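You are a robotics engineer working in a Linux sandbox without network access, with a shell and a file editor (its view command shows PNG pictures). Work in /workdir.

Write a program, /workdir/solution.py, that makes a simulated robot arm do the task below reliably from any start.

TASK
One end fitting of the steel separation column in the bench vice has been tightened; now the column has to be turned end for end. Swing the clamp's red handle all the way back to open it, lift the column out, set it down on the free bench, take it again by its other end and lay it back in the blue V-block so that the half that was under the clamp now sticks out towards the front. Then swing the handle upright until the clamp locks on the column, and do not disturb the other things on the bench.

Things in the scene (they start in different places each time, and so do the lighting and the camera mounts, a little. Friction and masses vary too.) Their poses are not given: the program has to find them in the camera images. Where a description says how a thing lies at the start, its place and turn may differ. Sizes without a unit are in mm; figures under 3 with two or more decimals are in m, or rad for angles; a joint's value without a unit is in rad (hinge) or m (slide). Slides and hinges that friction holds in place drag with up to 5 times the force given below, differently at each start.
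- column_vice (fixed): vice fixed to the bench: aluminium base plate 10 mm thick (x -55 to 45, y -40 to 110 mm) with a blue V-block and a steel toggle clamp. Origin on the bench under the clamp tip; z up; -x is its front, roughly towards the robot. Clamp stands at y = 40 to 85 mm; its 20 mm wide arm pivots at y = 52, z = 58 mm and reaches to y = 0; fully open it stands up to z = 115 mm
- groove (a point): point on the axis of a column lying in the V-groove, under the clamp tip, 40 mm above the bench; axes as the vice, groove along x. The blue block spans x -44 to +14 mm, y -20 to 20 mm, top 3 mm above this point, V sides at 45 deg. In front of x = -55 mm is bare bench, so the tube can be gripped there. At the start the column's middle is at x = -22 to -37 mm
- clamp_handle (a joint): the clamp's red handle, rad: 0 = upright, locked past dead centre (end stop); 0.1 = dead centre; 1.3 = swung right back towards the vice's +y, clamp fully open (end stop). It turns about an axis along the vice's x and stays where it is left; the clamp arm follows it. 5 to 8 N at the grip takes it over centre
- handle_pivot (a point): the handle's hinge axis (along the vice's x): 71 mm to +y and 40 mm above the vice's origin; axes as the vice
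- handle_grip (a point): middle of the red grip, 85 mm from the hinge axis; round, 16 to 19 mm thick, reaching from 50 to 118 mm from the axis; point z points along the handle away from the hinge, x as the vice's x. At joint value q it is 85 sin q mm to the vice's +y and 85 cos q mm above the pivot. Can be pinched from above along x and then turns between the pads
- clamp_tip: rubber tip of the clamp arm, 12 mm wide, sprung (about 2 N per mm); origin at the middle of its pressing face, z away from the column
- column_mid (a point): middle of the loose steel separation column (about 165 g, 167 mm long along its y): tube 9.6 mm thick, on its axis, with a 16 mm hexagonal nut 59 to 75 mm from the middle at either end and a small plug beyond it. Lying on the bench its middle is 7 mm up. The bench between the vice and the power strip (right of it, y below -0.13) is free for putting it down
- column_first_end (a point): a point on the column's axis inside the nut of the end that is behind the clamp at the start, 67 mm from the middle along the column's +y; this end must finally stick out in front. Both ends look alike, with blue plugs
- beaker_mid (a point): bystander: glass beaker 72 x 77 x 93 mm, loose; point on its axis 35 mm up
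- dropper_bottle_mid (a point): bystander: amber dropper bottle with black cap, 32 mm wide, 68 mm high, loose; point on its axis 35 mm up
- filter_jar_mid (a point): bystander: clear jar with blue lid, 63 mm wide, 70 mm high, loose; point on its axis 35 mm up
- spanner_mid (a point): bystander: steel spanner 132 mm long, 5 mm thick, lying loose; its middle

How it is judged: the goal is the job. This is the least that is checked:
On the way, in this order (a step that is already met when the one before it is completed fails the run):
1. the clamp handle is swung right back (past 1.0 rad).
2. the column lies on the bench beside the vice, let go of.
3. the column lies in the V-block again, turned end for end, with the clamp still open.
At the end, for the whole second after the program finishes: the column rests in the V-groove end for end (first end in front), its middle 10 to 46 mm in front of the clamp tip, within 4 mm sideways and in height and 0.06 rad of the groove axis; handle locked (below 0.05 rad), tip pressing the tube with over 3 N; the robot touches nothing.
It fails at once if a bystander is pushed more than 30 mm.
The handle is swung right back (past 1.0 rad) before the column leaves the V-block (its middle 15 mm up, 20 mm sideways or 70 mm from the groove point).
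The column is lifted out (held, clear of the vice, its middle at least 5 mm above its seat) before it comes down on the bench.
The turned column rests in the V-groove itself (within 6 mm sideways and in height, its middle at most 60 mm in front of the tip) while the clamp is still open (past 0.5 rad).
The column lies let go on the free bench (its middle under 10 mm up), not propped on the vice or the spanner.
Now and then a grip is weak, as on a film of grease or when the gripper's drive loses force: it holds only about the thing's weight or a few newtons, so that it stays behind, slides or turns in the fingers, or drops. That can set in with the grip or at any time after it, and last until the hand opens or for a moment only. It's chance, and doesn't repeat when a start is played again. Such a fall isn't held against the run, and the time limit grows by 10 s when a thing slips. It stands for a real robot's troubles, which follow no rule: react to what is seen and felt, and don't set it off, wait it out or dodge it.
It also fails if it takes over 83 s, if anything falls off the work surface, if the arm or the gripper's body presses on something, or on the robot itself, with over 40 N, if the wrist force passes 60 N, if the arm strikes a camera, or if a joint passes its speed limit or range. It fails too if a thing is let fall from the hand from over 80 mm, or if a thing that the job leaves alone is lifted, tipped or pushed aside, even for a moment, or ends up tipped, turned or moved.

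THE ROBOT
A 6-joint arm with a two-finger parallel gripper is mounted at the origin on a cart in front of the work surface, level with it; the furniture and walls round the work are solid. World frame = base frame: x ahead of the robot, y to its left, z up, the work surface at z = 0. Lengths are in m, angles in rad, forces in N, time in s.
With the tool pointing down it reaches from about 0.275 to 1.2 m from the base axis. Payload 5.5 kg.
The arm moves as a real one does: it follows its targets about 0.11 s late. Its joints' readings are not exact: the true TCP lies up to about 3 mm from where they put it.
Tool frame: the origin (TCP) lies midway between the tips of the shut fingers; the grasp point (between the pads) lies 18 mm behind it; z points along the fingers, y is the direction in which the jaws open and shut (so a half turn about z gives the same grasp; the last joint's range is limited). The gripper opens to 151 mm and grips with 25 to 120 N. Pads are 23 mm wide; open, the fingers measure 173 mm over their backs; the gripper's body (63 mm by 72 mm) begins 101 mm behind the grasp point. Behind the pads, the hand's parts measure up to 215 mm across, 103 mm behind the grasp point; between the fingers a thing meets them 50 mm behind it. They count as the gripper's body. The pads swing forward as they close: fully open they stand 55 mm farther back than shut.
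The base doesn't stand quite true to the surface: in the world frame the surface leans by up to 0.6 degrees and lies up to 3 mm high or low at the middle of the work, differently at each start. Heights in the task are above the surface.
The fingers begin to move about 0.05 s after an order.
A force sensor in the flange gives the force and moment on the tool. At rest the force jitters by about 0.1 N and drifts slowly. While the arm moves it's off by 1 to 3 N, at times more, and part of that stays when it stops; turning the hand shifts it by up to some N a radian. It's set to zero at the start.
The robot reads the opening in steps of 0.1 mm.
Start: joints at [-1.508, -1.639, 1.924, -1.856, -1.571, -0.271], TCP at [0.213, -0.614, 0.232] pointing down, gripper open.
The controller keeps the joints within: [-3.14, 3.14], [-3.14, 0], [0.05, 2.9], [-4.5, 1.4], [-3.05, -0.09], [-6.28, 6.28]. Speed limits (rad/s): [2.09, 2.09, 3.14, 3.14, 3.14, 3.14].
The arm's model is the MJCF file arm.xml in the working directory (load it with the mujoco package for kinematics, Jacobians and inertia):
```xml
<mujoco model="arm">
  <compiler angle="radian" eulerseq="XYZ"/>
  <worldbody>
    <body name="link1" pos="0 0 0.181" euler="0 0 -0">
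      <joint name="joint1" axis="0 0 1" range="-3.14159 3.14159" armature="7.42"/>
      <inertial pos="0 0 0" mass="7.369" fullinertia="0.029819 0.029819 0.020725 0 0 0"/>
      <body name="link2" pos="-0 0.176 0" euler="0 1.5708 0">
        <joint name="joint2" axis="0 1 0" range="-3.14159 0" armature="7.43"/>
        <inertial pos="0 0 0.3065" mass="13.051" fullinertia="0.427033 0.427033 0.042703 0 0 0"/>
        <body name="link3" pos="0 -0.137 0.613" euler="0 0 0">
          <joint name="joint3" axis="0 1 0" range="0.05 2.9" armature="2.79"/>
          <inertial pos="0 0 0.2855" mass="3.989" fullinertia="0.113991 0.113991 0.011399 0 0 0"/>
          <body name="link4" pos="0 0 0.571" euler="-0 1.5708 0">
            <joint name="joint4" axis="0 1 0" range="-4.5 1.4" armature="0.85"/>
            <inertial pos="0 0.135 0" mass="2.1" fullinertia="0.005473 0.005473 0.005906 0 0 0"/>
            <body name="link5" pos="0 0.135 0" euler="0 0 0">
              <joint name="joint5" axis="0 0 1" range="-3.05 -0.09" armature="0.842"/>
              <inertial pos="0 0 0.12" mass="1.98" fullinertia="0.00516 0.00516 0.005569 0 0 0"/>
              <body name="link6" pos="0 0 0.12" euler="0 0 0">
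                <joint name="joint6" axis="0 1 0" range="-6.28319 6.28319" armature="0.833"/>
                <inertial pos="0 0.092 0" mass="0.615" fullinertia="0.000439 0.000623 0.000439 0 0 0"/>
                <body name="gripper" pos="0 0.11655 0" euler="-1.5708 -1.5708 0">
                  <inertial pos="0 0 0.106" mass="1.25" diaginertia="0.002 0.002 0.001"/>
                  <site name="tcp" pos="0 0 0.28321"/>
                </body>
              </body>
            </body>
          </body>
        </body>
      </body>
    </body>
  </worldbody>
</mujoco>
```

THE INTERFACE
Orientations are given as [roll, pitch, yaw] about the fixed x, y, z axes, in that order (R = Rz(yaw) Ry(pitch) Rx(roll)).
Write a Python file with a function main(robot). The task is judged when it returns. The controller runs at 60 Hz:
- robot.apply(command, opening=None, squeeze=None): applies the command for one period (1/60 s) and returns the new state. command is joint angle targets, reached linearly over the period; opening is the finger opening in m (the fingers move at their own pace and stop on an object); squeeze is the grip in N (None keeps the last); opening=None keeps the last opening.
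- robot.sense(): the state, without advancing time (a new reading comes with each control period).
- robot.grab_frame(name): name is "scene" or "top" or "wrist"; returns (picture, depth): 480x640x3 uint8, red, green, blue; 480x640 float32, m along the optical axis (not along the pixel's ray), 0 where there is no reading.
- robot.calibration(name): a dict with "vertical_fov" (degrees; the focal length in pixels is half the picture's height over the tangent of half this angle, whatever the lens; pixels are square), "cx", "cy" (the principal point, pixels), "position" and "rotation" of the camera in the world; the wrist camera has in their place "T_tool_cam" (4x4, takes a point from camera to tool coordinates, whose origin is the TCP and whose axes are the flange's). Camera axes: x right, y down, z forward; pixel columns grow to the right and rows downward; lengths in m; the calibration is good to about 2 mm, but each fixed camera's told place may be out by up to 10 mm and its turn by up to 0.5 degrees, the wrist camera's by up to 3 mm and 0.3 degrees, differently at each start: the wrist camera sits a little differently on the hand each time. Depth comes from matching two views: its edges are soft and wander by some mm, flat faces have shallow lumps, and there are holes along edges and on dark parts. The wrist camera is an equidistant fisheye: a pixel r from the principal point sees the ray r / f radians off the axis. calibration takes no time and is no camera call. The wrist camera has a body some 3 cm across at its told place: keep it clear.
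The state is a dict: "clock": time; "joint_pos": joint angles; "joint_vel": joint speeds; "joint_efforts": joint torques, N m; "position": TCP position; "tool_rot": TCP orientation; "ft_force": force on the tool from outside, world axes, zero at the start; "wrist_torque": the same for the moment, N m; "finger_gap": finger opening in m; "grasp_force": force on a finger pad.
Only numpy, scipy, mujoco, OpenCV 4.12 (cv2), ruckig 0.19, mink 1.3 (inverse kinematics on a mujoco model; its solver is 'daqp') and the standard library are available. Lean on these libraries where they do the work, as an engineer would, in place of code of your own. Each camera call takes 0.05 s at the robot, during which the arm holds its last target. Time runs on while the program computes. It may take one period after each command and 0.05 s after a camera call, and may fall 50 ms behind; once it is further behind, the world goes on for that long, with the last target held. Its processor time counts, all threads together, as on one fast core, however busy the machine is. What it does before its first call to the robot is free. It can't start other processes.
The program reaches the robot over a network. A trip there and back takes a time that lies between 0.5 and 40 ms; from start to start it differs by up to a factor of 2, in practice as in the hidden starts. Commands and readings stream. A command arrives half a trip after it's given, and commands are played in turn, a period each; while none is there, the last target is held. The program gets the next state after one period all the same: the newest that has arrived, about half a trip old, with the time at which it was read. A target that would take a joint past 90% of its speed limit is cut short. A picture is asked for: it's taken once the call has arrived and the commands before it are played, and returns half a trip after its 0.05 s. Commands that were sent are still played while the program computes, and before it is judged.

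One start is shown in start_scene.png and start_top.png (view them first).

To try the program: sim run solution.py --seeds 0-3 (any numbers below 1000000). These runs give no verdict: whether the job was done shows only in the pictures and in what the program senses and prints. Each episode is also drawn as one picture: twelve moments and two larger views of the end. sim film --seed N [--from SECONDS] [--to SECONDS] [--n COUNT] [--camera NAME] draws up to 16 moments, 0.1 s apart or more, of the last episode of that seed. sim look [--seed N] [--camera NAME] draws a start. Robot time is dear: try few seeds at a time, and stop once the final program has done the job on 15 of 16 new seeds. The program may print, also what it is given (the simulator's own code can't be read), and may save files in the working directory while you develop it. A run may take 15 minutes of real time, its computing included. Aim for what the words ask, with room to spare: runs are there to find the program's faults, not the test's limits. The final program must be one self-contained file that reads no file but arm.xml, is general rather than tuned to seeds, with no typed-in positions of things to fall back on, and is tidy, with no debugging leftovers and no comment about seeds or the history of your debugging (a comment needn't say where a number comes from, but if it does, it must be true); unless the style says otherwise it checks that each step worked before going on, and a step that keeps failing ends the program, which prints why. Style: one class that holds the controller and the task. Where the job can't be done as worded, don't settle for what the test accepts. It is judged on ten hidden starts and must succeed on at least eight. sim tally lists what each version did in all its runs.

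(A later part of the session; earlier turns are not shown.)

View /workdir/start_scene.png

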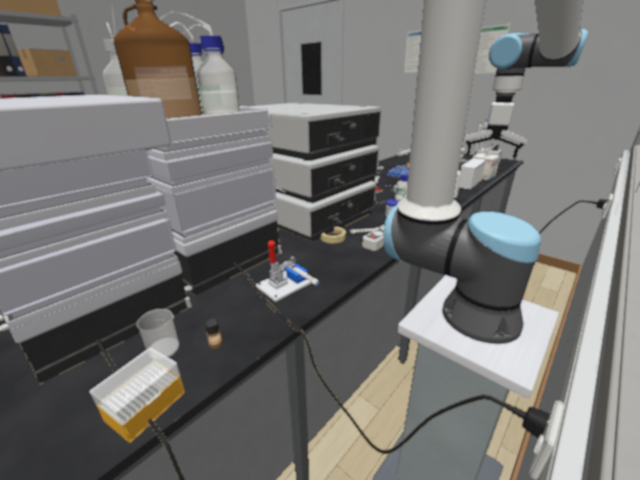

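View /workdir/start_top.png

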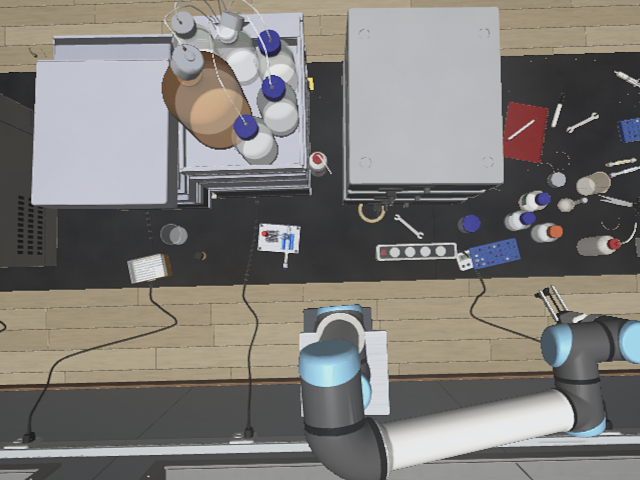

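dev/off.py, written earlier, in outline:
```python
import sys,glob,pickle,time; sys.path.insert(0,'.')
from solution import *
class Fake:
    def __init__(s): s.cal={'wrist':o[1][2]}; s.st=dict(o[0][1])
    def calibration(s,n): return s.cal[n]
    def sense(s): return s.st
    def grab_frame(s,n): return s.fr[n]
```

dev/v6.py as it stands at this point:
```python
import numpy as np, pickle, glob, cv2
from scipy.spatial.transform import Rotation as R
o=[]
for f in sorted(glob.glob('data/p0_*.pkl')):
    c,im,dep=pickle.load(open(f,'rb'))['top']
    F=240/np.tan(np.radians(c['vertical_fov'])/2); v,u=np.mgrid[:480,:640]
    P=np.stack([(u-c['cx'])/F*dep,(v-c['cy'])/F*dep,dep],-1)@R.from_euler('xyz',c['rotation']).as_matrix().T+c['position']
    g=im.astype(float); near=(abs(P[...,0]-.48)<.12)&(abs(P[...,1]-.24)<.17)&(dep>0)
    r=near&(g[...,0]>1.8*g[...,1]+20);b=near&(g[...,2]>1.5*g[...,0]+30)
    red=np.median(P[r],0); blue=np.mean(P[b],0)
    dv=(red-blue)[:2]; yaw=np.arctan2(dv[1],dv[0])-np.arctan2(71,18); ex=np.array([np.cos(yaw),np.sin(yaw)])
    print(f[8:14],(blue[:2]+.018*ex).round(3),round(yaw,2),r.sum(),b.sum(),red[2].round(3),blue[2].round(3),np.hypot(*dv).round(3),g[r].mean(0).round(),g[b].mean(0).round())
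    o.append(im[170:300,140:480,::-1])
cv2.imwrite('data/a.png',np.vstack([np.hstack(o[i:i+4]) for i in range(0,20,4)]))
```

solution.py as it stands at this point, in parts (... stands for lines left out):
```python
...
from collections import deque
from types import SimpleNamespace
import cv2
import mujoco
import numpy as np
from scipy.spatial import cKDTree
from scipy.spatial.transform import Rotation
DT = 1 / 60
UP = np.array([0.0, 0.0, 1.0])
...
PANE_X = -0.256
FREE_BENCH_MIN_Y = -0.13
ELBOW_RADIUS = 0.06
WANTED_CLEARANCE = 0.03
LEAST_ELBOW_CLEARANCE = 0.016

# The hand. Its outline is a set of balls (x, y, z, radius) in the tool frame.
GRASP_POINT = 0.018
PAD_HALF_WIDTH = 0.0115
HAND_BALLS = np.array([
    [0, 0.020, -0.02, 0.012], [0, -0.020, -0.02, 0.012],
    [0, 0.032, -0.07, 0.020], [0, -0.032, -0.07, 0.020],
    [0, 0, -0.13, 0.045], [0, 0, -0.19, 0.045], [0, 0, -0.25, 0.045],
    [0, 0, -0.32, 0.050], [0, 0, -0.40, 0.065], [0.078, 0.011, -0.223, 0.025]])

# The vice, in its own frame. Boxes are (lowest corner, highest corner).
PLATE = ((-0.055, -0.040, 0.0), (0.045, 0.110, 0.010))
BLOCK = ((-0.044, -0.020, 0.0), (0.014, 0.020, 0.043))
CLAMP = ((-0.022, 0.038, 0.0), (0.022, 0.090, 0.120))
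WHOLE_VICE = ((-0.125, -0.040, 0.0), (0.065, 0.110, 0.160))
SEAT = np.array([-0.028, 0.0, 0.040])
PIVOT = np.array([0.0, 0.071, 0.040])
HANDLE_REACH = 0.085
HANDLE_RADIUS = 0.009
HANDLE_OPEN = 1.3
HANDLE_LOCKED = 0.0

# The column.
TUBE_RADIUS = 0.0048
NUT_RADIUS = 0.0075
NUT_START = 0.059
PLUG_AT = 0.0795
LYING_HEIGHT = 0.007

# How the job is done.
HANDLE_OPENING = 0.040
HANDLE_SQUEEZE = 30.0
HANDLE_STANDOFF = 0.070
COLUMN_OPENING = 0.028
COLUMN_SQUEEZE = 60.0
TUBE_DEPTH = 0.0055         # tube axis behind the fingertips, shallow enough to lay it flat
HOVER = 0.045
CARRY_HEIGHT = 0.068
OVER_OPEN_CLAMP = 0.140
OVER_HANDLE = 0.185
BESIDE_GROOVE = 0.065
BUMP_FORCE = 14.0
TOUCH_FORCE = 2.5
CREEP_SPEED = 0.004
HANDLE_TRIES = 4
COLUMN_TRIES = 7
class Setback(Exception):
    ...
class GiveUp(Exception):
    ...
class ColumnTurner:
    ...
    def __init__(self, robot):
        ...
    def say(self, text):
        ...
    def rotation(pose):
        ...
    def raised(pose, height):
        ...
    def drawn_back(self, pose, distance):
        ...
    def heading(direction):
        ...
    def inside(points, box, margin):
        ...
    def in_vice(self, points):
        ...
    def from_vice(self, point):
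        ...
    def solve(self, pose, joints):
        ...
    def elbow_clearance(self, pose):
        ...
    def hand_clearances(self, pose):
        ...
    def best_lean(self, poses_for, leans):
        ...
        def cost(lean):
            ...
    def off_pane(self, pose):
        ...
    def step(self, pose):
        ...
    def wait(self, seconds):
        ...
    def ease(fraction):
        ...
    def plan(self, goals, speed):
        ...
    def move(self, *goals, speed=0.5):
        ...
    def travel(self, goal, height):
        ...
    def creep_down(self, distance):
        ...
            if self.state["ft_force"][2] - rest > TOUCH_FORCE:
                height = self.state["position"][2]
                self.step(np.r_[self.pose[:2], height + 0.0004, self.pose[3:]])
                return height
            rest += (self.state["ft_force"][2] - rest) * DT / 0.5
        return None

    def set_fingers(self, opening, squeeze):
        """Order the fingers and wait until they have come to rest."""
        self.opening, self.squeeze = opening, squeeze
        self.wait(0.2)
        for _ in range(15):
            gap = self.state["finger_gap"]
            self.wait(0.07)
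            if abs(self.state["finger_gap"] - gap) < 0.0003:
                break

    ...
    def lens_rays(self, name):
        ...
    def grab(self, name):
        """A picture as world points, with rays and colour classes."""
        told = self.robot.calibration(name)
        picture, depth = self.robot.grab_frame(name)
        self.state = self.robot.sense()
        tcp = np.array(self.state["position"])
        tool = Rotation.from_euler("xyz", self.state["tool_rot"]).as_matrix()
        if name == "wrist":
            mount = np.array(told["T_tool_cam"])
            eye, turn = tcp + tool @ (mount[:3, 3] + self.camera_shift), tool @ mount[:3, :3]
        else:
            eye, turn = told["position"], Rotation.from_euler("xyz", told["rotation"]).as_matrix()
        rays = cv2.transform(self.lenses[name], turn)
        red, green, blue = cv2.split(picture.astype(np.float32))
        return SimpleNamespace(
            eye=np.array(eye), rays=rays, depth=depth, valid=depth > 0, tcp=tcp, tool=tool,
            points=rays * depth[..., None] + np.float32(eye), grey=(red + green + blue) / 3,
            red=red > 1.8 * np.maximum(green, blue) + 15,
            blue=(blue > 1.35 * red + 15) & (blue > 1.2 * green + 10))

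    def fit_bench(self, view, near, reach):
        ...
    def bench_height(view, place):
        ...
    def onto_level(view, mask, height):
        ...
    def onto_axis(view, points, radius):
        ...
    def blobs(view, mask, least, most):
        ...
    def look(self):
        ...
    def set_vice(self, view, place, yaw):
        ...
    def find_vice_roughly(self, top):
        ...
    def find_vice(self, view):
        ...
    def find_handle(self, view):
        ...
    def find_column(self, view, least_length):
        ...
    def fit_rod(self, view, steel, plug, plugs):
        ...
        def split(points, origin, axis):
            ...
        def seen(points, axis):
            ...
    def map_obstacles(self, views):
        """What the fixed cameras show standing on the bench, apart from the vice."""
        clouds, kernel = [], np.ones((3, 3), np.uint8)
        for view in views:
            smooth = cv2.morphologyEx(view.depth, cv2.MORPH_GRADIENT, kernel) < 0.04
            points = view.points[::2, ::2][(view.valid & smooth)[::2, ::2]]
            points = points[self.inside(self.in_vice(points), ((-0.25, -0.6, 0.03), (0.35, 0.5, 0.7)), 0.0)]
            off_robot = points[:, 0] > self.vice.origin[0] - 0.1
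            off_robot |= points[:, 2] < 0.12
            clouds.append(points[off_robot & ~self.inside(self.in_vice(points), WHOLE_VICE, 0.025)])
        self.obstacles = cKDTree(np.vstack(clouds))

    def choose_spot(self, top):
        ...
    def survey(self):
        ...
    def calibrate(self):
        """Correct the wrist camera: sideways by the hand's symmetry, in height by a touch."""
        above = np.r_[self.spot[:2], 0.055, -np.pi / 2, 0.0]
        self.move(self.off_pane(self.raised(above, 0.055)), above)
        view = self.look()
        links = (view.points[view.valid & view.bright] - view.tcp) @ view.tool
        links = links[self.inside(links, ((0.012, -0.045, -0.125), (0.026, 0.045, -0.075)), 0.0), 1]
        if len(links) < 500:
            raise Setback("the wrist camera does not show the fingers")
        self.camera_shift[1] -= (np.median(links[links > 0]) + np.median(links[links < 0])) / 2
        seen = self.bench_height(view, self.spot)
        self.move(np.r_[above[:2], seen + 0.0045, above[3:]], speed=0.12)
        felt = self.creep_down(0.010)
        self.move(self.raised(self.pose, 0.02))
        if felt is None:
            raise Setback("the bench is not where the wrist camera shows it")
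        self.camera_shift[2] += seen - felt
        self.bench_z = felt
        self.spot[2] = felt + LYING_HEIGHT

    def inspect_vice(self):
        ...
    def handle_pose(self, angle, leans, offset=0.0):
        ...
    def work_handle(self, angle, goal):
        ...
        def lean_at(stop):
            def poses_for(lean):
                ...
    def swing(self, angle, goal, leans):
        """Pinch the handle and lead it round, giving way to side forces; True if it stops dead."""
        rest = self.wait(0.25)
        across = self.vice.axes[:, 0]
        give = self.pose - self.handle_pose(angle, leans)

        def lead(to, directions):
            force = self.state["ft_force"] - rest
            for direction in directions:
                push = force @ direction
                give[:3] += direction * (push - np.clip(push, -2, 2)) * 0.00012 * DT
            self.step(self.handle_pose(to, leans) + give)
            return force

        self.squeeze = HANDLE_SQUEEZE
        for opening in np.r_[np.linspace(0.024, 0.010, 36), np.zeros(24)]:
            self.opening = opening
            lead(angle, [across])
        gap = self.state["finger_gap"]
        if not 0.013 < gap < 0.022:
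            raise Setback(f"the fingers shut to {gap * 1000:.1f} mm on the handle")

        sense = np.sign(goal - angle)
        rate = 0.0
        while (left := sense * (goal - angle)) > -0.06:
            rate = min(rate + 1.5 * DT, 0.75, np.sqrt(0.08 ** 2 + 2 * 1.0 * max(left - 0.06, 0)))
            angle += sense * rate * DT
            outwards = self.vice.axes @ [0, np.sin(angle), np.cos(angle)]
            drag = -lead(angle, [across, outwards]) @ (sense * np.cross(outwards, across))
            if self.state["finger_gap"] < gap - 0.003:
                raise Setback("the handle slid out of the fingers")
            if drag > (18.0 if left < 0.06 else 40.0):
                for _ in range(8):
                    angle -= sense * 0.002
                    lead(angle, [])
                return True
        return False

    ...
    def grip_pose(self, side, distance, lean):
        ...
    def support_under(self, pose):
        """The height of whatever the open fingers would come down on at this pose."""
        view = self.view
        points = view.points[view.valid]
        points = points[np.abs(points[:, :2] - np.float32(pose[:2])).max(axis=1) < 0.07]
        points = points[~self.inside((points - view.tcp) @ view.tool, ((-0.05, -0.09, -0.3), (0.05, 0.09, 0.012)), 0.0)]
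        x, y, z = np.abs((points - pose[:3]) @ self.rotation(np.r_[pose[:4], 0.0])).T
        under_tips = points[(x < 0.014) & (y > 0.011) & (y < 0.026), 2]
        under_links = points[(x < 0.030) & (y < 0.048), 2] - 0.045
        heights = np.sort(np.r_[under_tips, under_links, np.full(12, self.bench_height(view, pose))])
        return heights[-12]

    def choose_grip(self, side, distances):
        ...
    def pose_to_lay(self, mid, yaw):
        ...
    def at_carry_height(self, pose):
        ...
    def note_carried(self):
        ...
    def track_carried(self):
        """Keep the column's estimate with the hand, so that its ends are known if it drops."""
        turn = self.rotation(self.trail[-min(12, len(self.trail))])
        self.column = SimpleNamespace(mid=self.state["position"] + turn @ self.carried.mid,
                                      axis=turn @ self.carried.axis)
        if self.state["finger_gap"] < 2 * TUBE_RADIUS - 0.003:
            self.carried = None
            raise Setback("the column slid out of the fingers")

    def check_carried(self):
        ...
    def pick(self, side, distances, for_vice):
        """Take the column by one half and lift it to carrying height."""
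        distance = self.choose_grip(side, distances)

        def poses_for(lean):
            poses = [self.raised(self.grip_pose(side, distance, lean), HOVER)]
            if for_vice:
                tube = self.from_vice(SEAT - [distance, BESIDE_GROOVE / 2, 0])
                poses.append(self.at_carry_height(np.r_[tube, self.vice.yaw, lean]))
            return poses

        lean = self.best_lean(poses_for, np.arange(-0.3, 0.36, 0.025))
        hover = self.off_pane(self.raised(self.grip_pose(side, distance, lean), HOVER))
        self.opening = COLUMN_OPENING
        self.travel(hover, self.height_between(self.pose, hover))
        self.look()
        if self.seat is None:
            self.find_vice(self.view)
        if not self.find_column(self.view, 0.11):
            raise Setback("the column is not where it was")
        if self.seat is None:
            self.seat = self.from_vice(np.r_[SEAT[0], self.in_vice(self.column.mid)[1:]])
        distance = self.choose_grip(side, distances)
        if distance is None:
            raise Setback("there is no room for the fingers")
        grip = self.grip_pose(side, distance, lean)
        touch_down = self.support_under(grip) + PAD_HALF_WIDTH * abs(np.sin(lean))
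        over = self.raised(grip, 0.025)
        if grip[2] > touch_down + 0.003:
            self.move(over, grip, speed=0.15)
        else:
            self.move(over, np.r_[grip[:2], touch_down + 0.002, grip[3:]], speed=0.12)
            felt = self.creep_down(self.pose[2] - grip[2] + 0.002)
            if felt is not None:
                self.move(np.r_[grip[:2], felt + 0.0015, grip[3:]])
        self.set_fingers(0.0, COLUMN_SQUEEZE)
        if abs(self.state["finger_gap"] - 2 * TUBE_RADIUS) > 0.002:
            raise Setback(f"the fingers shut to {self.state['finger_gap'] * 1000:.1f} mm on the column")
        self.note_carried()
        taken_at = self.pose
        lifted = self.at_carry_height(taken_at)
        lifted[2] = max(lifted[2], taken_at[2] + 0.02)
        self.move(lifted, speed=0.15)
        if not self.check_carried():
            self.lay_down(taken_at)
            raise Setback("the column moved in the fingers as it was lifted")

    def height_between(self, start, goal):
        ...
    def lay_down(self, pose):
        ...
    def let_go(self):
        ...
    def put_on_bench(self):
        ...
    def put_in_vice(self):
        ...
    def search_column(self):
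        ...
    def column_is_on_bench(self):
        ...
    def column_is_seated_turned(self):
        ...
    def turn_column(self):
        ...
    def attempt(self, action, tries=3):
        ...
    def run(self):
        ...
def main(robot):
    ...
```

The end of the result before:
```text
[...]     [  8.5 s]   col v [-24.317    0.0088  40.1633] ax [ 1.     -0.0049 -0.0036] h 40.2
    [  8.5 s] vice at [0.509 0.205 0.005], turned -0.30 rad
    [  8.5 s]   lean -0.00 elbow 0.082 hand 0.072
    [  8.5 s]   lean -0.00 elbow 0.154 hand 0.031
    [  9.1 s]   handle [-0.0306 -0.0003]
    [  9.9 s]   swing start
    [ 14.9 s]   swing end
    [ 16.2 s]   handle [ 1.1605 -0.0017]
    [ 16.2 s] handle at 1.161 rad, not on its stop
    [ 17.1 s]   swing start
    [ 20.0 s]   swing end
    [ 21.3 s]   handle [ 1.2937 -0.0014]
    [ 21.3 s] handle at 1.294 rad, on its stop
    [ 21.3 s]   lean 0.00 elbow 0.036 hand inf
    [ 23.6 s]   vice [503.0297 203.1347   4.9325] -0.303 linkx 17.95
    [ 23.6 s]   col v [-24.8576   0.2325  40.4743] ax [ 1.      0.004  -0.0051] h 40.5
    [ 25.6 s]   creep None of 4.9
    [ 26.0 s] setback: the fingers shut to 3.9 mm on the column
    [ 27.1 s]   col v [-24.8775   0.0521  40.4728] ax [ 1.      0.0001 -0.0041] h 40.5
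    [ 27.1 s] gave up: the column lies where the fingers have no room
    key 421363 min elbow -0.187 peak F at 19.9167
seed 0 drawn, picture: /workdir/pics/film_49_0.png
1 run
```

```bash
cd /workdir; cat > dev/pl.py <<'E'
import sys,pickle,numpy as np
np.set_printoptions(suppress=True,precision=2,linewidth=200)
fr,L,v,sh=pickle.load(open('data/r_%s.pkl'%sys.argv[1],'rb'))
t0,t1,k=float(sys.argv[2]),float(sys.argv[3]),int(sys.argv[4])
L=L[(L[:,0]>t0)&(L[:,0]<t1)];f0=L[:3,4:7].mean(0)
print('t  x y z(vice) | ang rad | Fx Frad Ftan| gap grasp')
for r in L[::k]:
    p=(r[1:4]-v.origin)@v.axes;l=r[13];a=p+np.array([0,-.018*np.sin(l)*1,.018*np.cos(l)])-[0,.071,.04];an=np.arctan2(a[1],a[2]);f=(r[4:7]-f0)@v.axes
    print('%.2f %6.1f %6.1f %6.1f | %.3f %.1f | %5.1f %5.1f %5.1f | %.1f %.0f'%(r[0],*p*1000,an,np.hypot(a[1],a[2])*1000,f[0],f[1]*np.sin(an)+f[2]*np.cos(an),f[1]*np.cos(an)-f[2]*np.sin(an),r[7]*1000,r[8]))
E
cat > dev/fr.py <<'E'
import sys,pickle,numpy as np,cv2
fr,L,v,sh=pickle.load(open('data/r_%s.pkl'%sys.argv[1],'rb'))
t0,t1=float(sys.argv[2]),float(sys.argv[3]);o=[]
for n,s,c,im,d in fr:
    if n=='wrist' and t0<s['clock']<t1:
        i=im[:400,70:570,::-1].copy();cv2.putText(i,'%.1f'%s['clock'],(5,20),0,.7,(0,255,255),2);o.append(i)
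while len(o)%4:o.append(o[0]*0)
cv2.imwrite('data/a.png',np.vstack([np.hstack(o[i:i+4]) for i in range(0,len(o),4)]))
E
python dev/pl.py 421363 10 15 6;python dev/pl.py 421363 17.2 20.1 6; python dev/pl.py 421363 23.6 26.2 8; python dev/fr.py 421363 8 30
```

View /workdir/data/a.png

```text
t  x y z(vice) | ang rad | Fx Frad Ftan| gap grasp
10.01    3.1   71.7  107.7 | 0.008 85.7 |   0.1  -0.1  -0.2 | 40.0 0
10.11    3.4   71.8  107.2 | 0.009 85.2 |   0.0   1.1   0.4 | 40.0 0
10.21    3.5   71.8  107.2 | 0.010 85.2 |   0.4   0.9   0.5 | 40.0 0
10.31    3.5   71.9  107.3 | 0.010 85.3 |   0.5   0.7   0.2 | 31.0 0
10.41    3.5   71.9  107.3 | 0.010 85.3 |   0.3   1.0   0.3 | 20.6 0
10.51    3.4   71.9  107.2 | 0.010 85.2 |  -2.7   3.0   0.2 | 18.2 2
10.61    3.1   71.9  107.3 | 0.010 85.3 |  -7.9  10.4  -2.3 | 16.3 19
10.71    3.1   71.9  107.4 | 0.010 85.4 |  -7.3   9.8  -2.1 | 15.9 29
10.81    3.0   71.9  107.4 | 0.011 85.4 |  -6.7   9.6  -1.8 | 15.9 29
10.91    3.0   71.9  107.4 | 0.011 85.4 |  -6.0   9.0  -1.3 | 15.9 29
11.01    3.0   71.9  107.4 | 0.011 85.4 |  -5.8   8.5  -1.1 | 15.9 29
11.11    3.0   71.9  107.4 | 0.011 85.4 |  -5.6   8.1  -1.1 | 15.9 29
11.21    2.9   71.9  107.4 | 0.011 85.4 |  -4.9   7.6  -1.0 | 15.9 29
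11.31    2.9   72.0  107.4 | 0.012 85.4 |  -4.6   7.6  -3.3 | 15.9 29
11.41    2.9   72.6  107.4 | 0.018 85.4 |  -4.2   8.4  -8.4 | 15.9 29
11.51    2.9   74.6  107.4 | 0.042 85.5 |  -3.6   6.1  -8.3 | 15.9 29
11.61    2.8   78.0  107.2 | 0.082 85.5 |  -3.5   5.4  -8.5 | 15.9 29
11.71    2.7   82.7  106.8 | 0.137 85.6 |  -2.2   3.6  -7.3 | 15.9 29
11.81    2.7   88.6  106.0 | 0.207 85.8 |  -3.2   3.3  -6.0 | 15.9 29
11.91    2.6   94.9  104.7 | 0.281 86.1 |  -3.6   5.2  -5.5 | 15.9 30
12.01    2.6  101.1  103.0 | 0.356 86.4 |  -5.5   5.1  -6.5 | 15.9 30
12.11    2.5  107.2  100.8 | 0.430 86.7 |  -6.4   8.0  -6.5 | 15.9 30
12.21    2.5  113.1   98.3 | 0.504 87.1 |  -7.8   8.8  -7.3 | 15.9 30
12.31    2.4  118.9   95.3 | 0.578 87.5 |  -8.6  10.2  -6.9 | 15.9 30
12.41    2.4  124.4   91.9 | 0.652 88.0 |  -9.9  10.6  -6.7 | 15.9 30
12.51    2.3  129.7   88.2 | 0.725 88.5 |  -9.9  13.3  -6.7 | 15.9 31
12.61    2.2  134.7   84.1 | 0.798 89.0 | -10.9  14.8  -7.6 | 15.9 31
12.71    2.2  139.4   79.7 | 0.870 89.5 | -11.1  16.1  -8.7 | 15.9 31
12.81    2.1  143.8   75.0 | 0.941 90.0 | -11.8  18.5  -8.2 | 15.9 31
12.91    2.1  147.7   70.2 | 1.010 90.6 | -12.2  18.9  -9.2 | 15.9 31
13.01    2.0  151.0   65.6 | 1.072 91.1 | -11.2  20.6  -9.6 | 15.9 31
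13.11    2.0  153.5   61.5 | 1.124 91.5 | -11.9  21.7  -9.2 | 15.9 31
13.21    1.9  155.5   58.1 | 1.167 91.9 | -10.9  21.1  -9.6 | 15.9 31
13.31    1.9  156.9   55.4 | 1.199 92.1 | -10.8  20.8  -9.6 | 15.9 31
13.41    1.8  157.8   53.5 | 1.223 92.4 | -10.7  21.1  -9.6 | 15.9 30
13.51    1.8  158.4   52.4 | 1.236 92.5 |  -9.7  20.2  -9.2 | 15.9 30
13.61    1.7  158.7   51.7 | 1.245 92.6 |  -8.5  18.7  -9.2 | 15.9 30
13.71    1.7  159.0   51.1 | 1.252 92.7 |  -7.3  17.3  -9.0 | 15.9 30
13.81    1.7  159.3   50.4 | 1.259 92.8 |  -6.9  16.5  -8.8 | 15.9 29
13.91    1.6  159.6   49.8 | 1.267 92.9 |  -6.4  16.5  -9.0 | 15.9 29
14.01    1.6  159.9   49.2 | 1.274 93.0 |  -6.2  15.9  -8.9 | 15.9 29
14.11    1.6  160.2   48.6 | 1.281 93.1 |  -5.7  15.3  -8.8 | 15.9 29
14.21    1.6  160.5   47.9 | 1.289 93.2 |  -5.0  14.8  -8.8 | 15.9 29
14.31    1.5  160.8   47.3 | 1.296 93.3 |  -4.9  14.2  -8.7 | 15.9 29
14.41    1.5  161.1   46.7 | 1.303 93.4 |  -4.0  13.4  -8.6 | 15.9 29
14.51    1.5  161.3   46.0 | 1.311 93.5 |  -3.9  13.3  -8.7 | 15.9 29
14.61    1.5  161.6   45.4 | 1.318 93.6 |  -3.6  12.5  -8.5 | 15.9 29
14.71    1.5  161.8   44.7 | 1.326 93.7 |  -3.6  12.7  -8.0 | 15.9 29
14.81    1.5  162.1   44.1 | 1.333 93.7 |  -3.1  12.8  -8.3 | 15.9 29
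14.91    1.5  162.4   43.5 | 1.340 93.8 |  -3.2  12.2  -8.1 | 15.9 29
t  x y z(vice) | ang rad | Fx Frad Ftan| gap grasp
17.22    2.0  152.1   55.9 | 1.175 87.9 |   0.2   0.1   0.2 | 40.0 0
17.32    2.1  152.2   55.9 | 1.175 88.0 |   0.4  -0.2   0.1 | 40.0 0
17.42    2.2  152.2   56.0 | 1.175 88.0 |   0.2  -0.3   0.3 | 36.2 0
17.52    2.2  152.2   56.0 | 1.175 88.1 |   0.1  -0.3  -0.1 | 21.8 0
17.62    2.2  152.2   56.0 | 1.175 88.1 |   0.3  -0.4   0.1 | 19.0 0
17.72    1.9  152.3   55.9 | 1.176 88.0 |  -5.3   1.7  -3.8 | 16.7 5
17.82    1.8  152.3   56.0 | 1.175 88.1 |  -5.3   2.0  -4.7 | 15.0 29
17.92    1.8  152.4   56.0 | 1.175 88.2 |  -4.9   2.0  -4.1 | 15.0 29
18.02    1.8  152.4   56.0 | 1.175 88.2 |  -4.7   1.9  -3.6 | 15.0 29
18.12    1.8  152.4   56.0 | 1.175 88.2 |  -4.2   2.3  -3.5 | 15.0 29
18.22    1.7  152.4   56.0 | 1.175 88.2 |  -4.1   2.1  -3.3 | 15.0 29
18.32    1.7  152.4   56.0 | 1.175 88.2 |  -3.9   2.0  -3.1 | 15.0 29
18.42    1.7  152.4   56.0 | 1.175 88.2 |  -4.2   1.9  -4.1 | 15.0 29
18.52    1.7  152.6   55.5 | 1.181 88.2 |  -4.6   1.6  -6.2 | 15.0 30
18.62    1.7  153.3   53.9 | 1.201 88.2 |  -5.2   1.6  -6.2 | 15.0 30
18.72    1.7  154.1   51.9 | 1.226 88.3 |  -5.0   1.5  -6.3 | 15.0 30
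18.82    1.7  154.6   50.3 | 1.244 88.3 |  -4.7   2.1  -6.1 | 15.0 30
18.92    1.7  154.9   49.5 | 1.254 88.3 |  -3.6   1.2  -6.4 | 15.0 30
19.02    1.7  155.1   48.8 | 1.262 88.3 |  -3.5   0.6  -6.5 | 15.0 30
19.12    1.7  155.3   48.2 | 1.270 88.3 |  -3.4   1.3  -6.7 | 15.0 30
19.22    1.7  155.5   47.5 | 1.277 88.3 |  -3.7   1.7  -6.3 | 15.0 30
19.32    1.6  155.7   46.9 | 1.285 88.3 |  -4.0   1.0  -6.2 | 15.0 30
19.42    1.6  155.9   46.3 | 1.293 88.3 |  -3.8   0.8  -6.3 | 15.0 29
19.52    1.6  156.1   45.6 | 1.300 88.3 |  -3.5   1.3  -6.6 | 15.0 29
19.62    1.6  156.3   45.0 | 1.308 88.3 |  -3.1   1.8  -6.5 | 15.0 29
19.72    1.6  156.5   44.3 | 1.316 88.3 |  -3.6   1.5  -7.1 | 15.0 29
19.82    1.7  156.6   43.8 | 1.321 88.4 |  -6.8  -0.6 -17.6 | 15.0 31
19.92    1.8  156.7   43.5 | 1.325 88.4 |  -9.5  -2.2 -25.8 | 15.0 32
20.02    1.7  156.6   43.8 | 1.322 88.3 |  -5.1  -0.2 -11.3 | 15.0 30
t  x y z(vice) | ang rad | Fx Frad Ftan| gap grasp
23.66  -59.7    3.7   79.9 | -0.860 88.8 |   0.0  -0.2   0.0 | 28.1 0
23.79  -59.5    3.5   78.9 | -0.870 88.3 |   0.1   0.4   1.5 | 28.1 0
23.93  -59.5    1.9   69.1 | -0.973 83.7 |   0.5  -0.1  -0.3 | 28.1 0
24.06  -59.8    0.4   57.6 | -1.103 79.1 |  -0.3   0.0  -0.7 | 28.1 0
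24.19  -59.8    0.1   44.5 | -1.264 74.4 |  -0.1   0.2  -0.9 | 28.1 0
24.32  -60.2   -0.1   38.4 | -1.345 72.9 |   0.0   0.6   0.1 | 28.1 0
24.46  -59.9    0.0   38.0 | -1.349 72.7 |   0.0   0.9   0.1 | 28.1 0
24.59  -59.9    0.1   37.8 | -1.352 72.7 |  -0.0   0.3   0.9 | 28.1 0
24.73  -59.9    0.1   37.3 | -1.359 72.6 |  -1.1   0.3   0.5 | 28.1 0
24.86  -59.9    0.1   36.7 | -1.366 72.4 |  -0.3  -0.0   0.3 | 28.1 0
24.99  -59.9    0.1   36.2 | -1.373 72.3 |  -0.5   0.5   0.1 | 28.1 0
25.12  -59.9    0.1   35.7 | -1.380 72.2 |  -0.2   0.2  -0.1 | 28.1 0
25.26  -59.9    0.1   35.1 | -1.388 72.1 |  -0.4   0.2  -0.3 | 28.1 0
25.39  -59.9    0.1   34.6 | -1.395 72.1 |  -0.1   0.1  -0.1 | 28.1 0
25.52  -59.9    0.0   34.1 | -1.402 72.0 |  -0.2   0.0   0.2 | 28.1 0
25.66  -59.9    0.0   33.5 | -1.410 71.9 |  -0.2  -0.1   0.2 | 28.1 0
25.79  -59.9    0.0   33.2 | -1.414 71.8 |  -0.2   0.2   0.6 | 13.7 0
25.93  -59.9   -0.3   33.3 | -1.414 72.2 |  -4.8   8.0   9.0 | 3.9 56
26.06  -59.9   -0.3   33.2 | -1.414 72.1 |  -0.4   3.9   1.8 | 7.8 16
26.19  -59.9    0.0   33.2 | -1.414 71.8 |  -0.2   0.3   0.2 | 27.4 0
```

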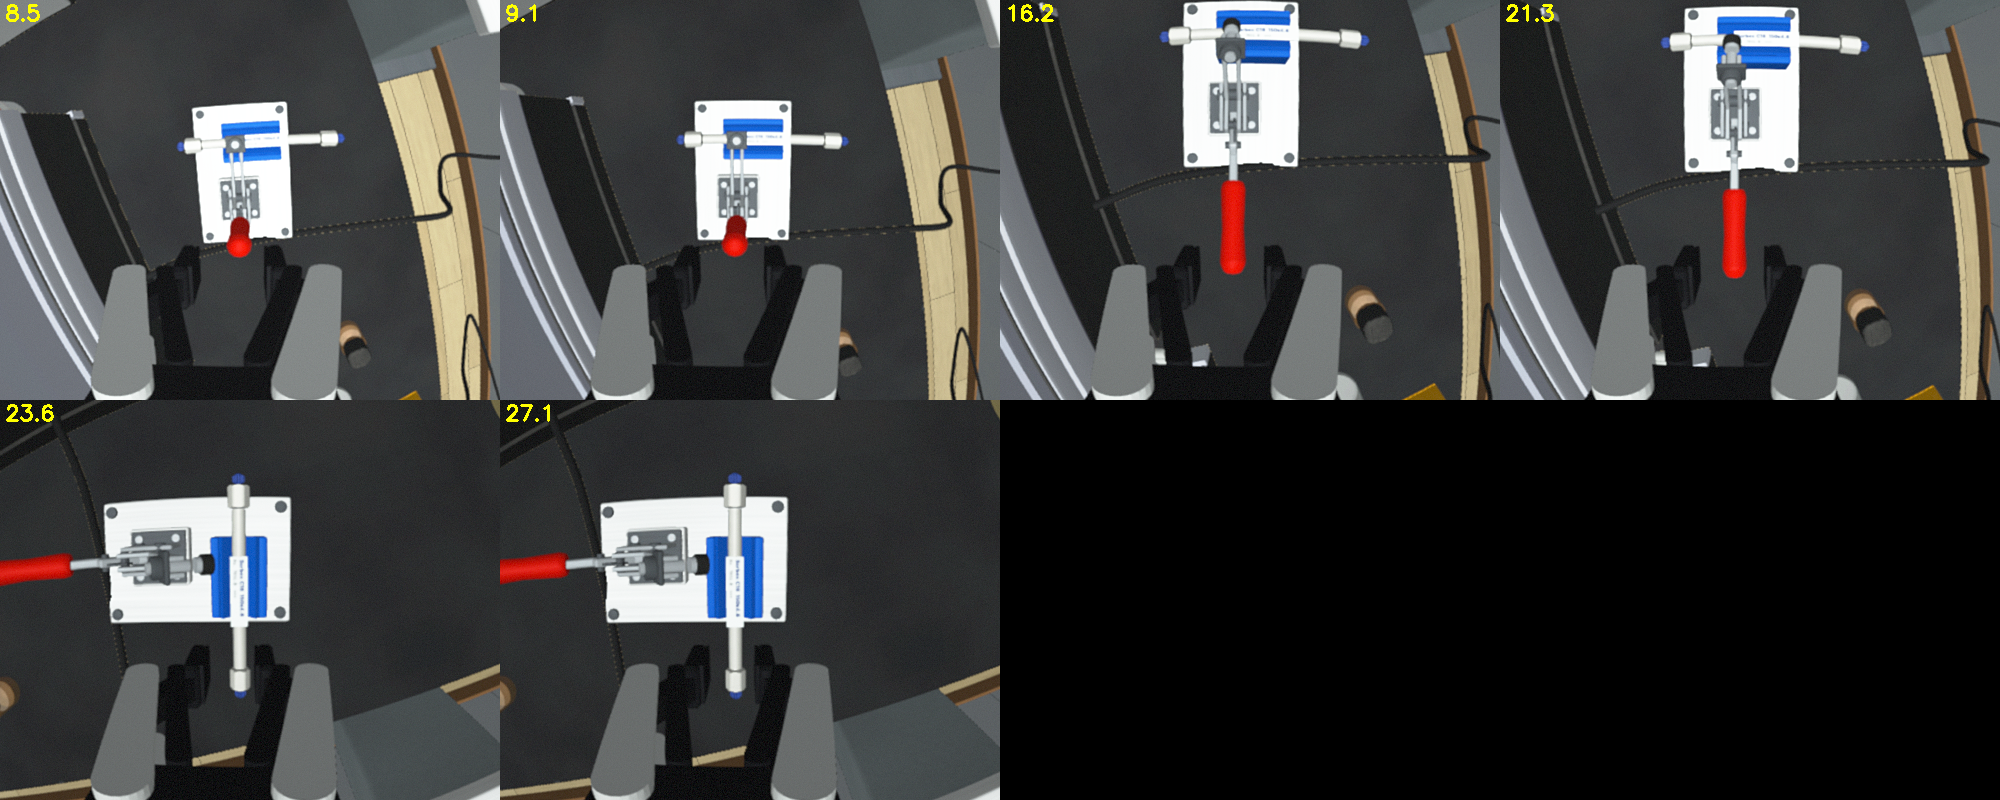

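```bash
cd /workdir; cat > dev/off2.py <<'E'
import sys; sys.path.insert(0,'dev')
from off import *
def load(key):
    fr,L,vice,sh=pickle.load(open('data/r_%s.pkl'%key,'rb'))
    r=Fake(); r.cal.update({f[0]:f[2] for f in fr}); c=ColumnTurner(r); c.vice=vice; c.camera_shift=sh
    def view(t):
        f=min(fr,key=lambda f:abs(f[1]['clock']-t)); r.st=f[1]; r.fr={f[0]:f[3:]}; v=c.grab(f[0]); c.fit_bench(v,f[1]['position'],.22); c.view=v; v.im=f[3]; return v
    return c,view
if __name__=='__main__':
    c,view=load(421363); v=view(21.3); c.find_vice(v)
    P=c.in_vice(v.points[v.red&v.valid])-PIVOT; ray=v.rays[v.red]@c.vice.axes; e=c.in_vice(v.eye)-PIVOT
    n=np.array([0,np.cos(1.3),-np.sin(1.3)]); Q=e+ray*(-(e@n)/(ray@n))[:,None]; r=Q@[0,np.sin(1.3),np.cos(1.3)]
    for a in range(46,122,4): print(a,round(((r>a/1e3)&(r<a/1e3+.004)).sum()/max(1,len(np.unique(np.where(v.red)[0][(r>a/1e3)&(r<a/1e3+.004)]))),1),end='; ')
    v=view(27.1); c.find_column(v,.11); P=c.in_vice(v.points[v.valid])
    I=np.zeros((500,1400,3),'u1')
    m=(P[:,0]>-.085)&(P[:,0]<-.052); I[np.clip(480-P[m,2]*8000,0,499).astype(int),np.clip(350+P[m,1]*8000,0,699).astype(int)]=255
    m=(abs(P[:,1])>.011)&(abs(P[:,1])<.026); I[np.clip(480-P[m,2]*8000,0,499).astype(int),np.clip(1500+P[m,0]*8000,700,1399).astype(int)]=255
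    cv2.imwrite('data/a.png',I)
    for d in (.04,.044,.035): p=c.grip_pose(-1,d,0); print(p,c.support_under(p))
E
python dev/off2.py
```

View /workdir/data/a.png

```text
46 12.5; 50 20.2; 54 25.0; 58 23.8; 62 23.0; 66 19.8; 70 22.3; 74 22.4; 78 21.2; 82 21.0; 86 21.7; 90 23.0; 94 23.0; 98 23.2; 102 24.4; 106 24.8; 110 21.4; 114 13.6; 118 0.0; [ 0.441   0.2223  0.0399 -0.3034  0.    ] 0.058857619762420654
[ 0.4371  0.2235  0.0399 -0.3034  0.    ] 0.0621611624956131
[ 0.4457  0.2208  0.0399 -0.3034  0.    ] 0.04694652557373047
```

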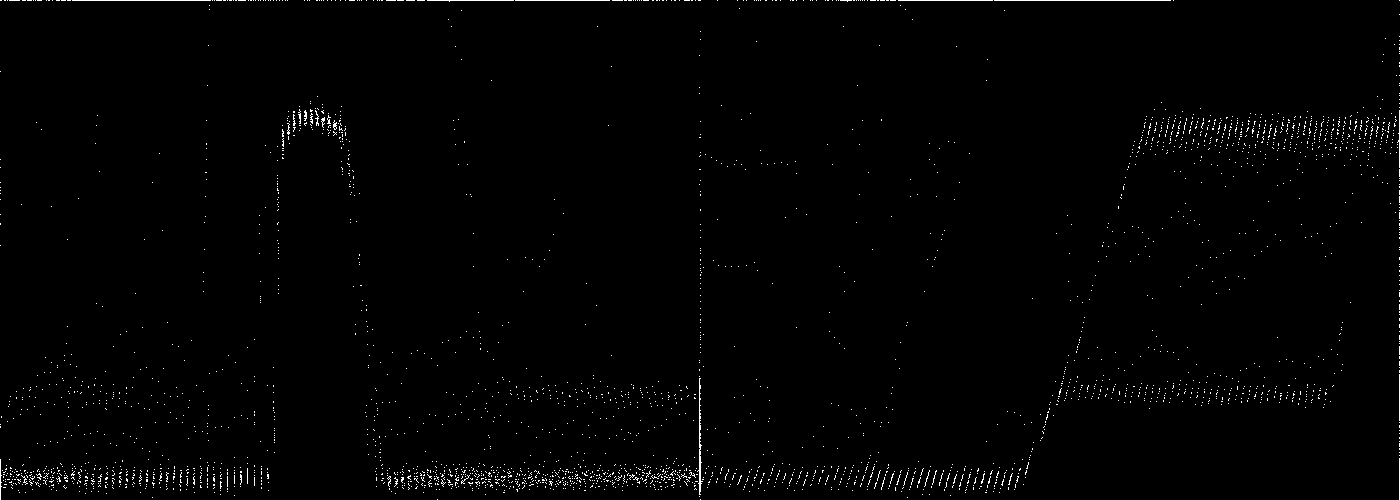

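```bash
cd /workdir; cat > dev/ed.py <<'E'
class Ed:
    def __init__(s,f): s.f=f; s.s=open(f).read()
    def __call__(s,a,b,n=1):
        assert s.s.count(a)==n,(s.s.count(a),a); s.s=s.s.replace(a,b)
    def save(s): open(s.f,'w').write(s.s)
E
python - <<'E'
import sys; sys.path.insert(0,'dev')
from ed import Ed
rep=Ed('solution.py')
rep("HANDLE_REACH = 0.085","HANDLE_REACH = 0.104        # the grip's thickest place, about which it turns between the pads")
rep("HANDLE_STANDOFF = 0.070","HANDLE_STANDOFF = 0.055")
rep("COLUMN_SQUEEZE = 60.0","COLUMN_SQUEEZE = 50.0")
rep("PAD_HALF_WIDTH = 0.0115\n","PAD_HALF_WIDTH = 0.0115\nLINK_FACE = 0.021           # the grey finger links' face on the camera's side\nFINGER_FLEX = 1e-4          # the gap reads this much low per newton of grip\n")
rep('''    def set_fingers(self''','''    def thickness_held(self):
        return self.state["finger_gap"] + FINGER_FLEX * self.state["grasp_force"]

    def set_fingers(self''')
rep('''            if self.state["finger_gap"] < gap - 0.003:''','''            if self.thickness_held() < 0.012:''')
rep('''        gap = self.state["finger_gap"]
        if not 0.013 < gap < 0.022:
            raise Setback(f"the fingers shut to {gap * 1000:.1f} mm on the handle")
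''','''        if abs(self.thickness_held() - 2 * HANDLE_RADIUS) > 0.004:
            raise Setback("the fingers missed the handle")
''')
rep('''        if self.state["finger_gap"] < 2 * TUBE_RADIUS - 0.003:''','''        if self.state["finger_gap"] < 0.0015:''')
rep('''        if abs(self.state["finger_gap"] - 2 * TUBE_RADIUS) > 0.002:
            raise Setback(f"the fingers shut to {self.state['finger_gap'] * 1000:.1f} mm on the column")
''','''        if abs(self.thickness_held() - 2 * TUBE_RADIUS) > 0.003:
            raise Setback("the fingers missed the tube")
''')
rep("depth=depth, valid=depth > 0, tcp=tcp, tool=tool,\n","valid=depth > 0, tcp=tcp, tool=tool,\n            roughness=cv2.morphologyEx(depth, cv2.MORPH_GRADIENT, np.ones((3, 3), np.uint8)),\n")
rep('''        clouds, kernel = [], np.ones((3, 3), np.uint8)
        for view in views:
            smooth = cv2.morphologyEx(view.depth, cv2.MORPH_GRADIENT, kernel) < 0.04
            points = view.points[::2, ::2][(view.valid & smooth)[::2, ::2]]
''','''        clouds = []
        for view in views:
            points = view.points[::2, ::2][(view.valid & (view.roughness < 0.04))[::2, ::2]]
''')
rep("        points = view.points[view.valid]\n","        points = view.points[view.valid & (view.roughness < 0.005)]\n")
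rep("(0.026, 0.045, -0.075)), 0.0), 1]","(0.028, 0.045, -0.075)), 0.0)]")
rep('''        self.camera_shift[1] -= (np.median(links[links > 0]) + np.median(links[links < 0])) / 2
''','''        middle = (np.median(links[links[:, 1] > 0], axis=0) + np.median(links[links[:, 1] < 0], axis=0)) / 2
        self.camera_shift[:2] += [LINK_FACE, 0.0] - middle[:2]
''')
rep("sideways by the hand's symmetry","sideways by the finger links it sees")
rep("np.r_[np.linspace(0.024, 0.010, 36), np.zeros(24)]","np.r_[np.linspace(0.022, 0.012, 24), np.zeros(18)]")
rep("* 0.00012 * DT","* 0.0002 * DT")
rep("> -0.06:\n","> -0.10:\n")
rep("np.sqrt(0.08 ** 2 + 2 * 1.0 * max(left - 0.06, 0))","np.sqrt(0.06 ** 2 + 2 * 1.0 * max(left - 0.04, 0))")
rep("(18.0 if left < 0.06 else 40.0)","(14.0 if left < 0.05 else 35.0)")
rep.save()
E
python dev/wrap.py dev/t.py; sim run dev/t.py --seeds 0-1
```

```text
seed 0: ran (61.64 s, 1.38 s of it while the program computed)
  peaks (forces smoothed over 0.04 s; joint_speed as a share of its limit): {'wrist_N': 32.41, 'joint_speed': 0.82}
  printed:
    [  6.0 s]   creep 5.7 of 10.0
    [  6.3 s]   shift [ 3.0919 -1.8125  1.2154] spot [0.4583 0.025  0.0105]
    [  6.3 s]   lean -0.00 elbow 0.079 hand 0.071
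    [  8.5 s]   vice [507.3097 201.6602   5.471 ] -0.304 linkx 21.05
    [  8.5 s]   col v [-24.2301   0.12    40.2427] ax [ 1.     -0.0004 -0.0018] h 40.2
    [  8.5 s] vice at [0.507 0.202 0.005], turned -0.30 rad
    [  8.5 s]   lean -0.00 elbow 0.078 hand 0.073
    [  8.5 s]   lean 0.05 elbow 0.158 hand 0.032
    [  9.1 s]   handle [-0.029  -0.0003]
    [  9.8 s]   swing start
    [ 14.5 s]   swing end
    [ 15.7 s]   handle [ 1.2929 -0.0018]
    [ 15.7 s] handle at 1.293 rad, on its stop
    [ 15.7 s]   lean 0.00 elbow 0.034 hand inf
    [ 18.1 s]   vice [506.5192 201.8595   4.9065] -0.302 linkx 21.04
    [ 18.1 s]   col v [-25.6153   0.3669  40.5428] ax [ 1.     -0.0008 -0.0043] h 40.5
    [ 19.9 s]   col v [-25.8013   1.1915  65.7958] ax [ 0.9998 -0.0067 -0.0199] h 65.9 tool [39.76   -0.6442 -4.6414] [0.9998 0.0058 0.0178] was [39.9999 -0.     -5.4128] [ 1.     -0.      0.0022]
    [ 21.8 s]   col v [   7.27   -182.6175   67.7022] ax [ 0.2922 -0.9563  0.0084] h 67.5 tool [39.8336 -0.5368 -4.5956] [0.9999 0.0054 0.0157] was [39.76   -0.6442 -4.6414] [0.9998 0.0058 0.0178]
    [ 23.9 s]   creep 1.8 of 7.0
    [ 25.0 s]   col v [   7.3955 -183.6353    7.3476] ax [ 0.298  -0.9546 -0.0007] h 7.3
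    [ 25.0 s] the column lies on the bench
    [ 25.0 s]   lean 0.03 elbow 0.035 hand 0.096
    [ 28.6 s]   col v [   6.8688 -185.4373    6.9368] ax [ 0.2962 -0.9551  0.0116] h 7.2
    [ 30.5 s]   creep None of 3.9
    [ 31.4 s] setback: the hand met something
    [ 31.9 s] setback: the hand met something
    [ 33.1 s]   col v [   6.2484 -185.5926    6.8798] ax [ 0.2939 -0.9558  0.0125] h 7.2
    [ 33.1 s] the column lies on the bench
    [ 33.1 s]   lean 0.03 elbow 0.035 hand 0.097
    [ 34.3 s]   col v [   6.3547 -185.7807    6.932 ] ax [ 0.2937 -0.9558  0.0118] h 7.3
    [ 36.2 s]   creep None of 3.8
    [ 37.0 s] setback: the hand met something
    [ 39.2 s]   creep None of 7.0
    [ 40.4 s]   col v [   5.2759 -185.8499    6.9811] ax [ 0.2933 -0.9559  0.0121] h 7.3
    [ 40.4 s] the column lies on the bench
    [ 40.4 s]   lean 0.03 elbow 0.035 hand 0.098
    [ 41.5 s]   col v [   5.3829 -185.8875    6.9109] ax [ 0.2939 -0.9558  0.0124] h 7.2
    [ 43.4 s]   creep None of 3.9
    [ 44.8 s]   col v [   4.6112 -185.6495   68.8218] ax [ 0.2874 -0.9573  0.0307] h 69.0 tool [40.0346 -0.9226 -7.4012] [-1.     -0.0067  0.0005] was [39.9436 -0.     -8.2231] [-0.9998 -0.      0.0188]
    [ 46.8 s]   col v [-17.1141 -60.2956  68.9337] ax [-1.      0.0076  0.0013] h 69.0 tool [39.7026 -0.6597 -7.3779] [-1.     -0.0076  0.0012] was [40.0346 -0.9226 -7.4012] [-1.     -0.0067  0.0005]
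    [ 47.8 s]   col v [-27.8257   1.2429  68.5542] ax [-1.      0.0048  0.0034] h 68.7 tool [39.8175 -0.676  -7.4446] [-1.     -0.0048 -0.0001] was [39.7026 -0.6597 -7.3779] [-1.     -0.0076  0.0012]
    [ 49.5 s]   creep 2.9 of 7.0
    [ 50.6 s]   col v [-27.5912  -0.0201  40.4556] ax [-1.     -0.0016  0.0024] h 40.5
    [ 50.6 s] the column lies turned in the V-block
    [ 50.6 s]   lean -0.00 elbow 0.078 hand 0.073
    [ 50.6 s]   lean 0.05 elbow 0.158 hand 0.032
    [ 53.0 s]   handle [ 1.293  -0.0018]
    [ 53.8 s]   swing start
    [ 59.0 s]   swing end
    [ 60.2 s]   handle [-0.03   -0.0002]
    [ 60.2 s] handle at -0.030 rad, on its stop
    [ 60.2 s]   col v [-26.4067  -0.1252  40.0951] ax [-1.     -0.0048  0.002 ] h 40.1
    [ 60.2 s] done: the column is turned and clamped
    key 421363 min elbow -0.187 peak F at 36.375
seed 1: stopped at 32.93 s: the force at the wrist passed 60 N (32.93 s, 0.59 s of it while the program computed)
  peaks (forces smoothed over 0.04 s; joint_speed as a share of its limit): {'wrist_N': 60.04, 'joint_speed': 0.83}
  printed:
    [  5.7 s]   creep 4.1 of 10.0
    [  6.1 s]   shift [ 2.9363  1.119  -0.3614] spot [0.4596 0.035  0.0083]
    [  6.1 s]   lean -0.30 elbow 0.029 hand inf
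    [  8.5 s]   vice [444.6073 245.7667   2.1331] 0.260 linkx 21.01
    [  8.5 s]   col v [-31.7775  -0.7934  40.4248] ax [ 1.     -0.0086  0.0015] h 40.4
    [  8.5 s] vice at [0.445 0.246 0.002], turned 0.26 rad
    [  8.5 s]   lean -0.30 elbow 0.032 hand inf
    [  8.5 s]   lean -0.00 elbow 0.053 hand 0.068
    [  9.2 s]   handle [0.0019 0.0003]
    [  9.9 s]   swing start
    [ 15.0 s]   swing end
    [ 16.2 s]   handle [ 1.2871 -0.0021]
    [ 16.2 s] handle at 1.287 rad, on its stop
    [ 16.2 s]   lean 0.18 elbow 0.029 hand inf
    [ 18.6 s]   vice [443.9494 244.0637   1.2837] 0.261 linkx 20.99
    [ 18.6 s]   col v [-34.222    0.2698  40.8855] ax [ 1.     -0.0027 -0.0083] h 40.9
    [ 20.4 s]   col v [-34.1769   0.962   66.6905] ax [ 0.9995 -0.0106 -0.0293] h 66.8 tool [ 39.7701  -0.7856 -11.4991] [ 0.9903  0.008  -0.1388] was [ 39.4881  -0.     -11.8791] [ 0.9872 -0.     -0.1595]
    [ 22.7 s]   col v [ -38.3404 -204.9604   67.3074] ax [-0.2652 -0.9642 -0.0031] h 68.4 tool [ 38.2992  -0.5347 -11.2066] [ 0.99    0.0077 -0.1408] was [ 39.7701  -0.7856 -11.4991] [ 0.9903  0.008  -0.1388]
    [ 24.8 s]   creep 1.4 of 7.0
    [ 26.0 s]   col v [ -39.0126 -208.1538    6.2163] ax [-0.2578 -0.9662 -0.0075] h 7.4
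    [ 26.0 s] the column lies on the bench
    [ 26.0 s]   lean 0.15 elbow 0.038 hand inf
    [ 29.6 s]   col v [ -39.5225 -210.4459    6.4208] ax [-0.2566 -0.9665  0.0086] h 7.4
    [ 31.6 s]   creep None of 4.9
    [ 32.5 s] setback: the hand met something
seed 0 drawn, picture: /workdir/pics/film_51_0.png
seed 1 drawn, picture: /workdir/pics/film_51_1.png
2 run
```

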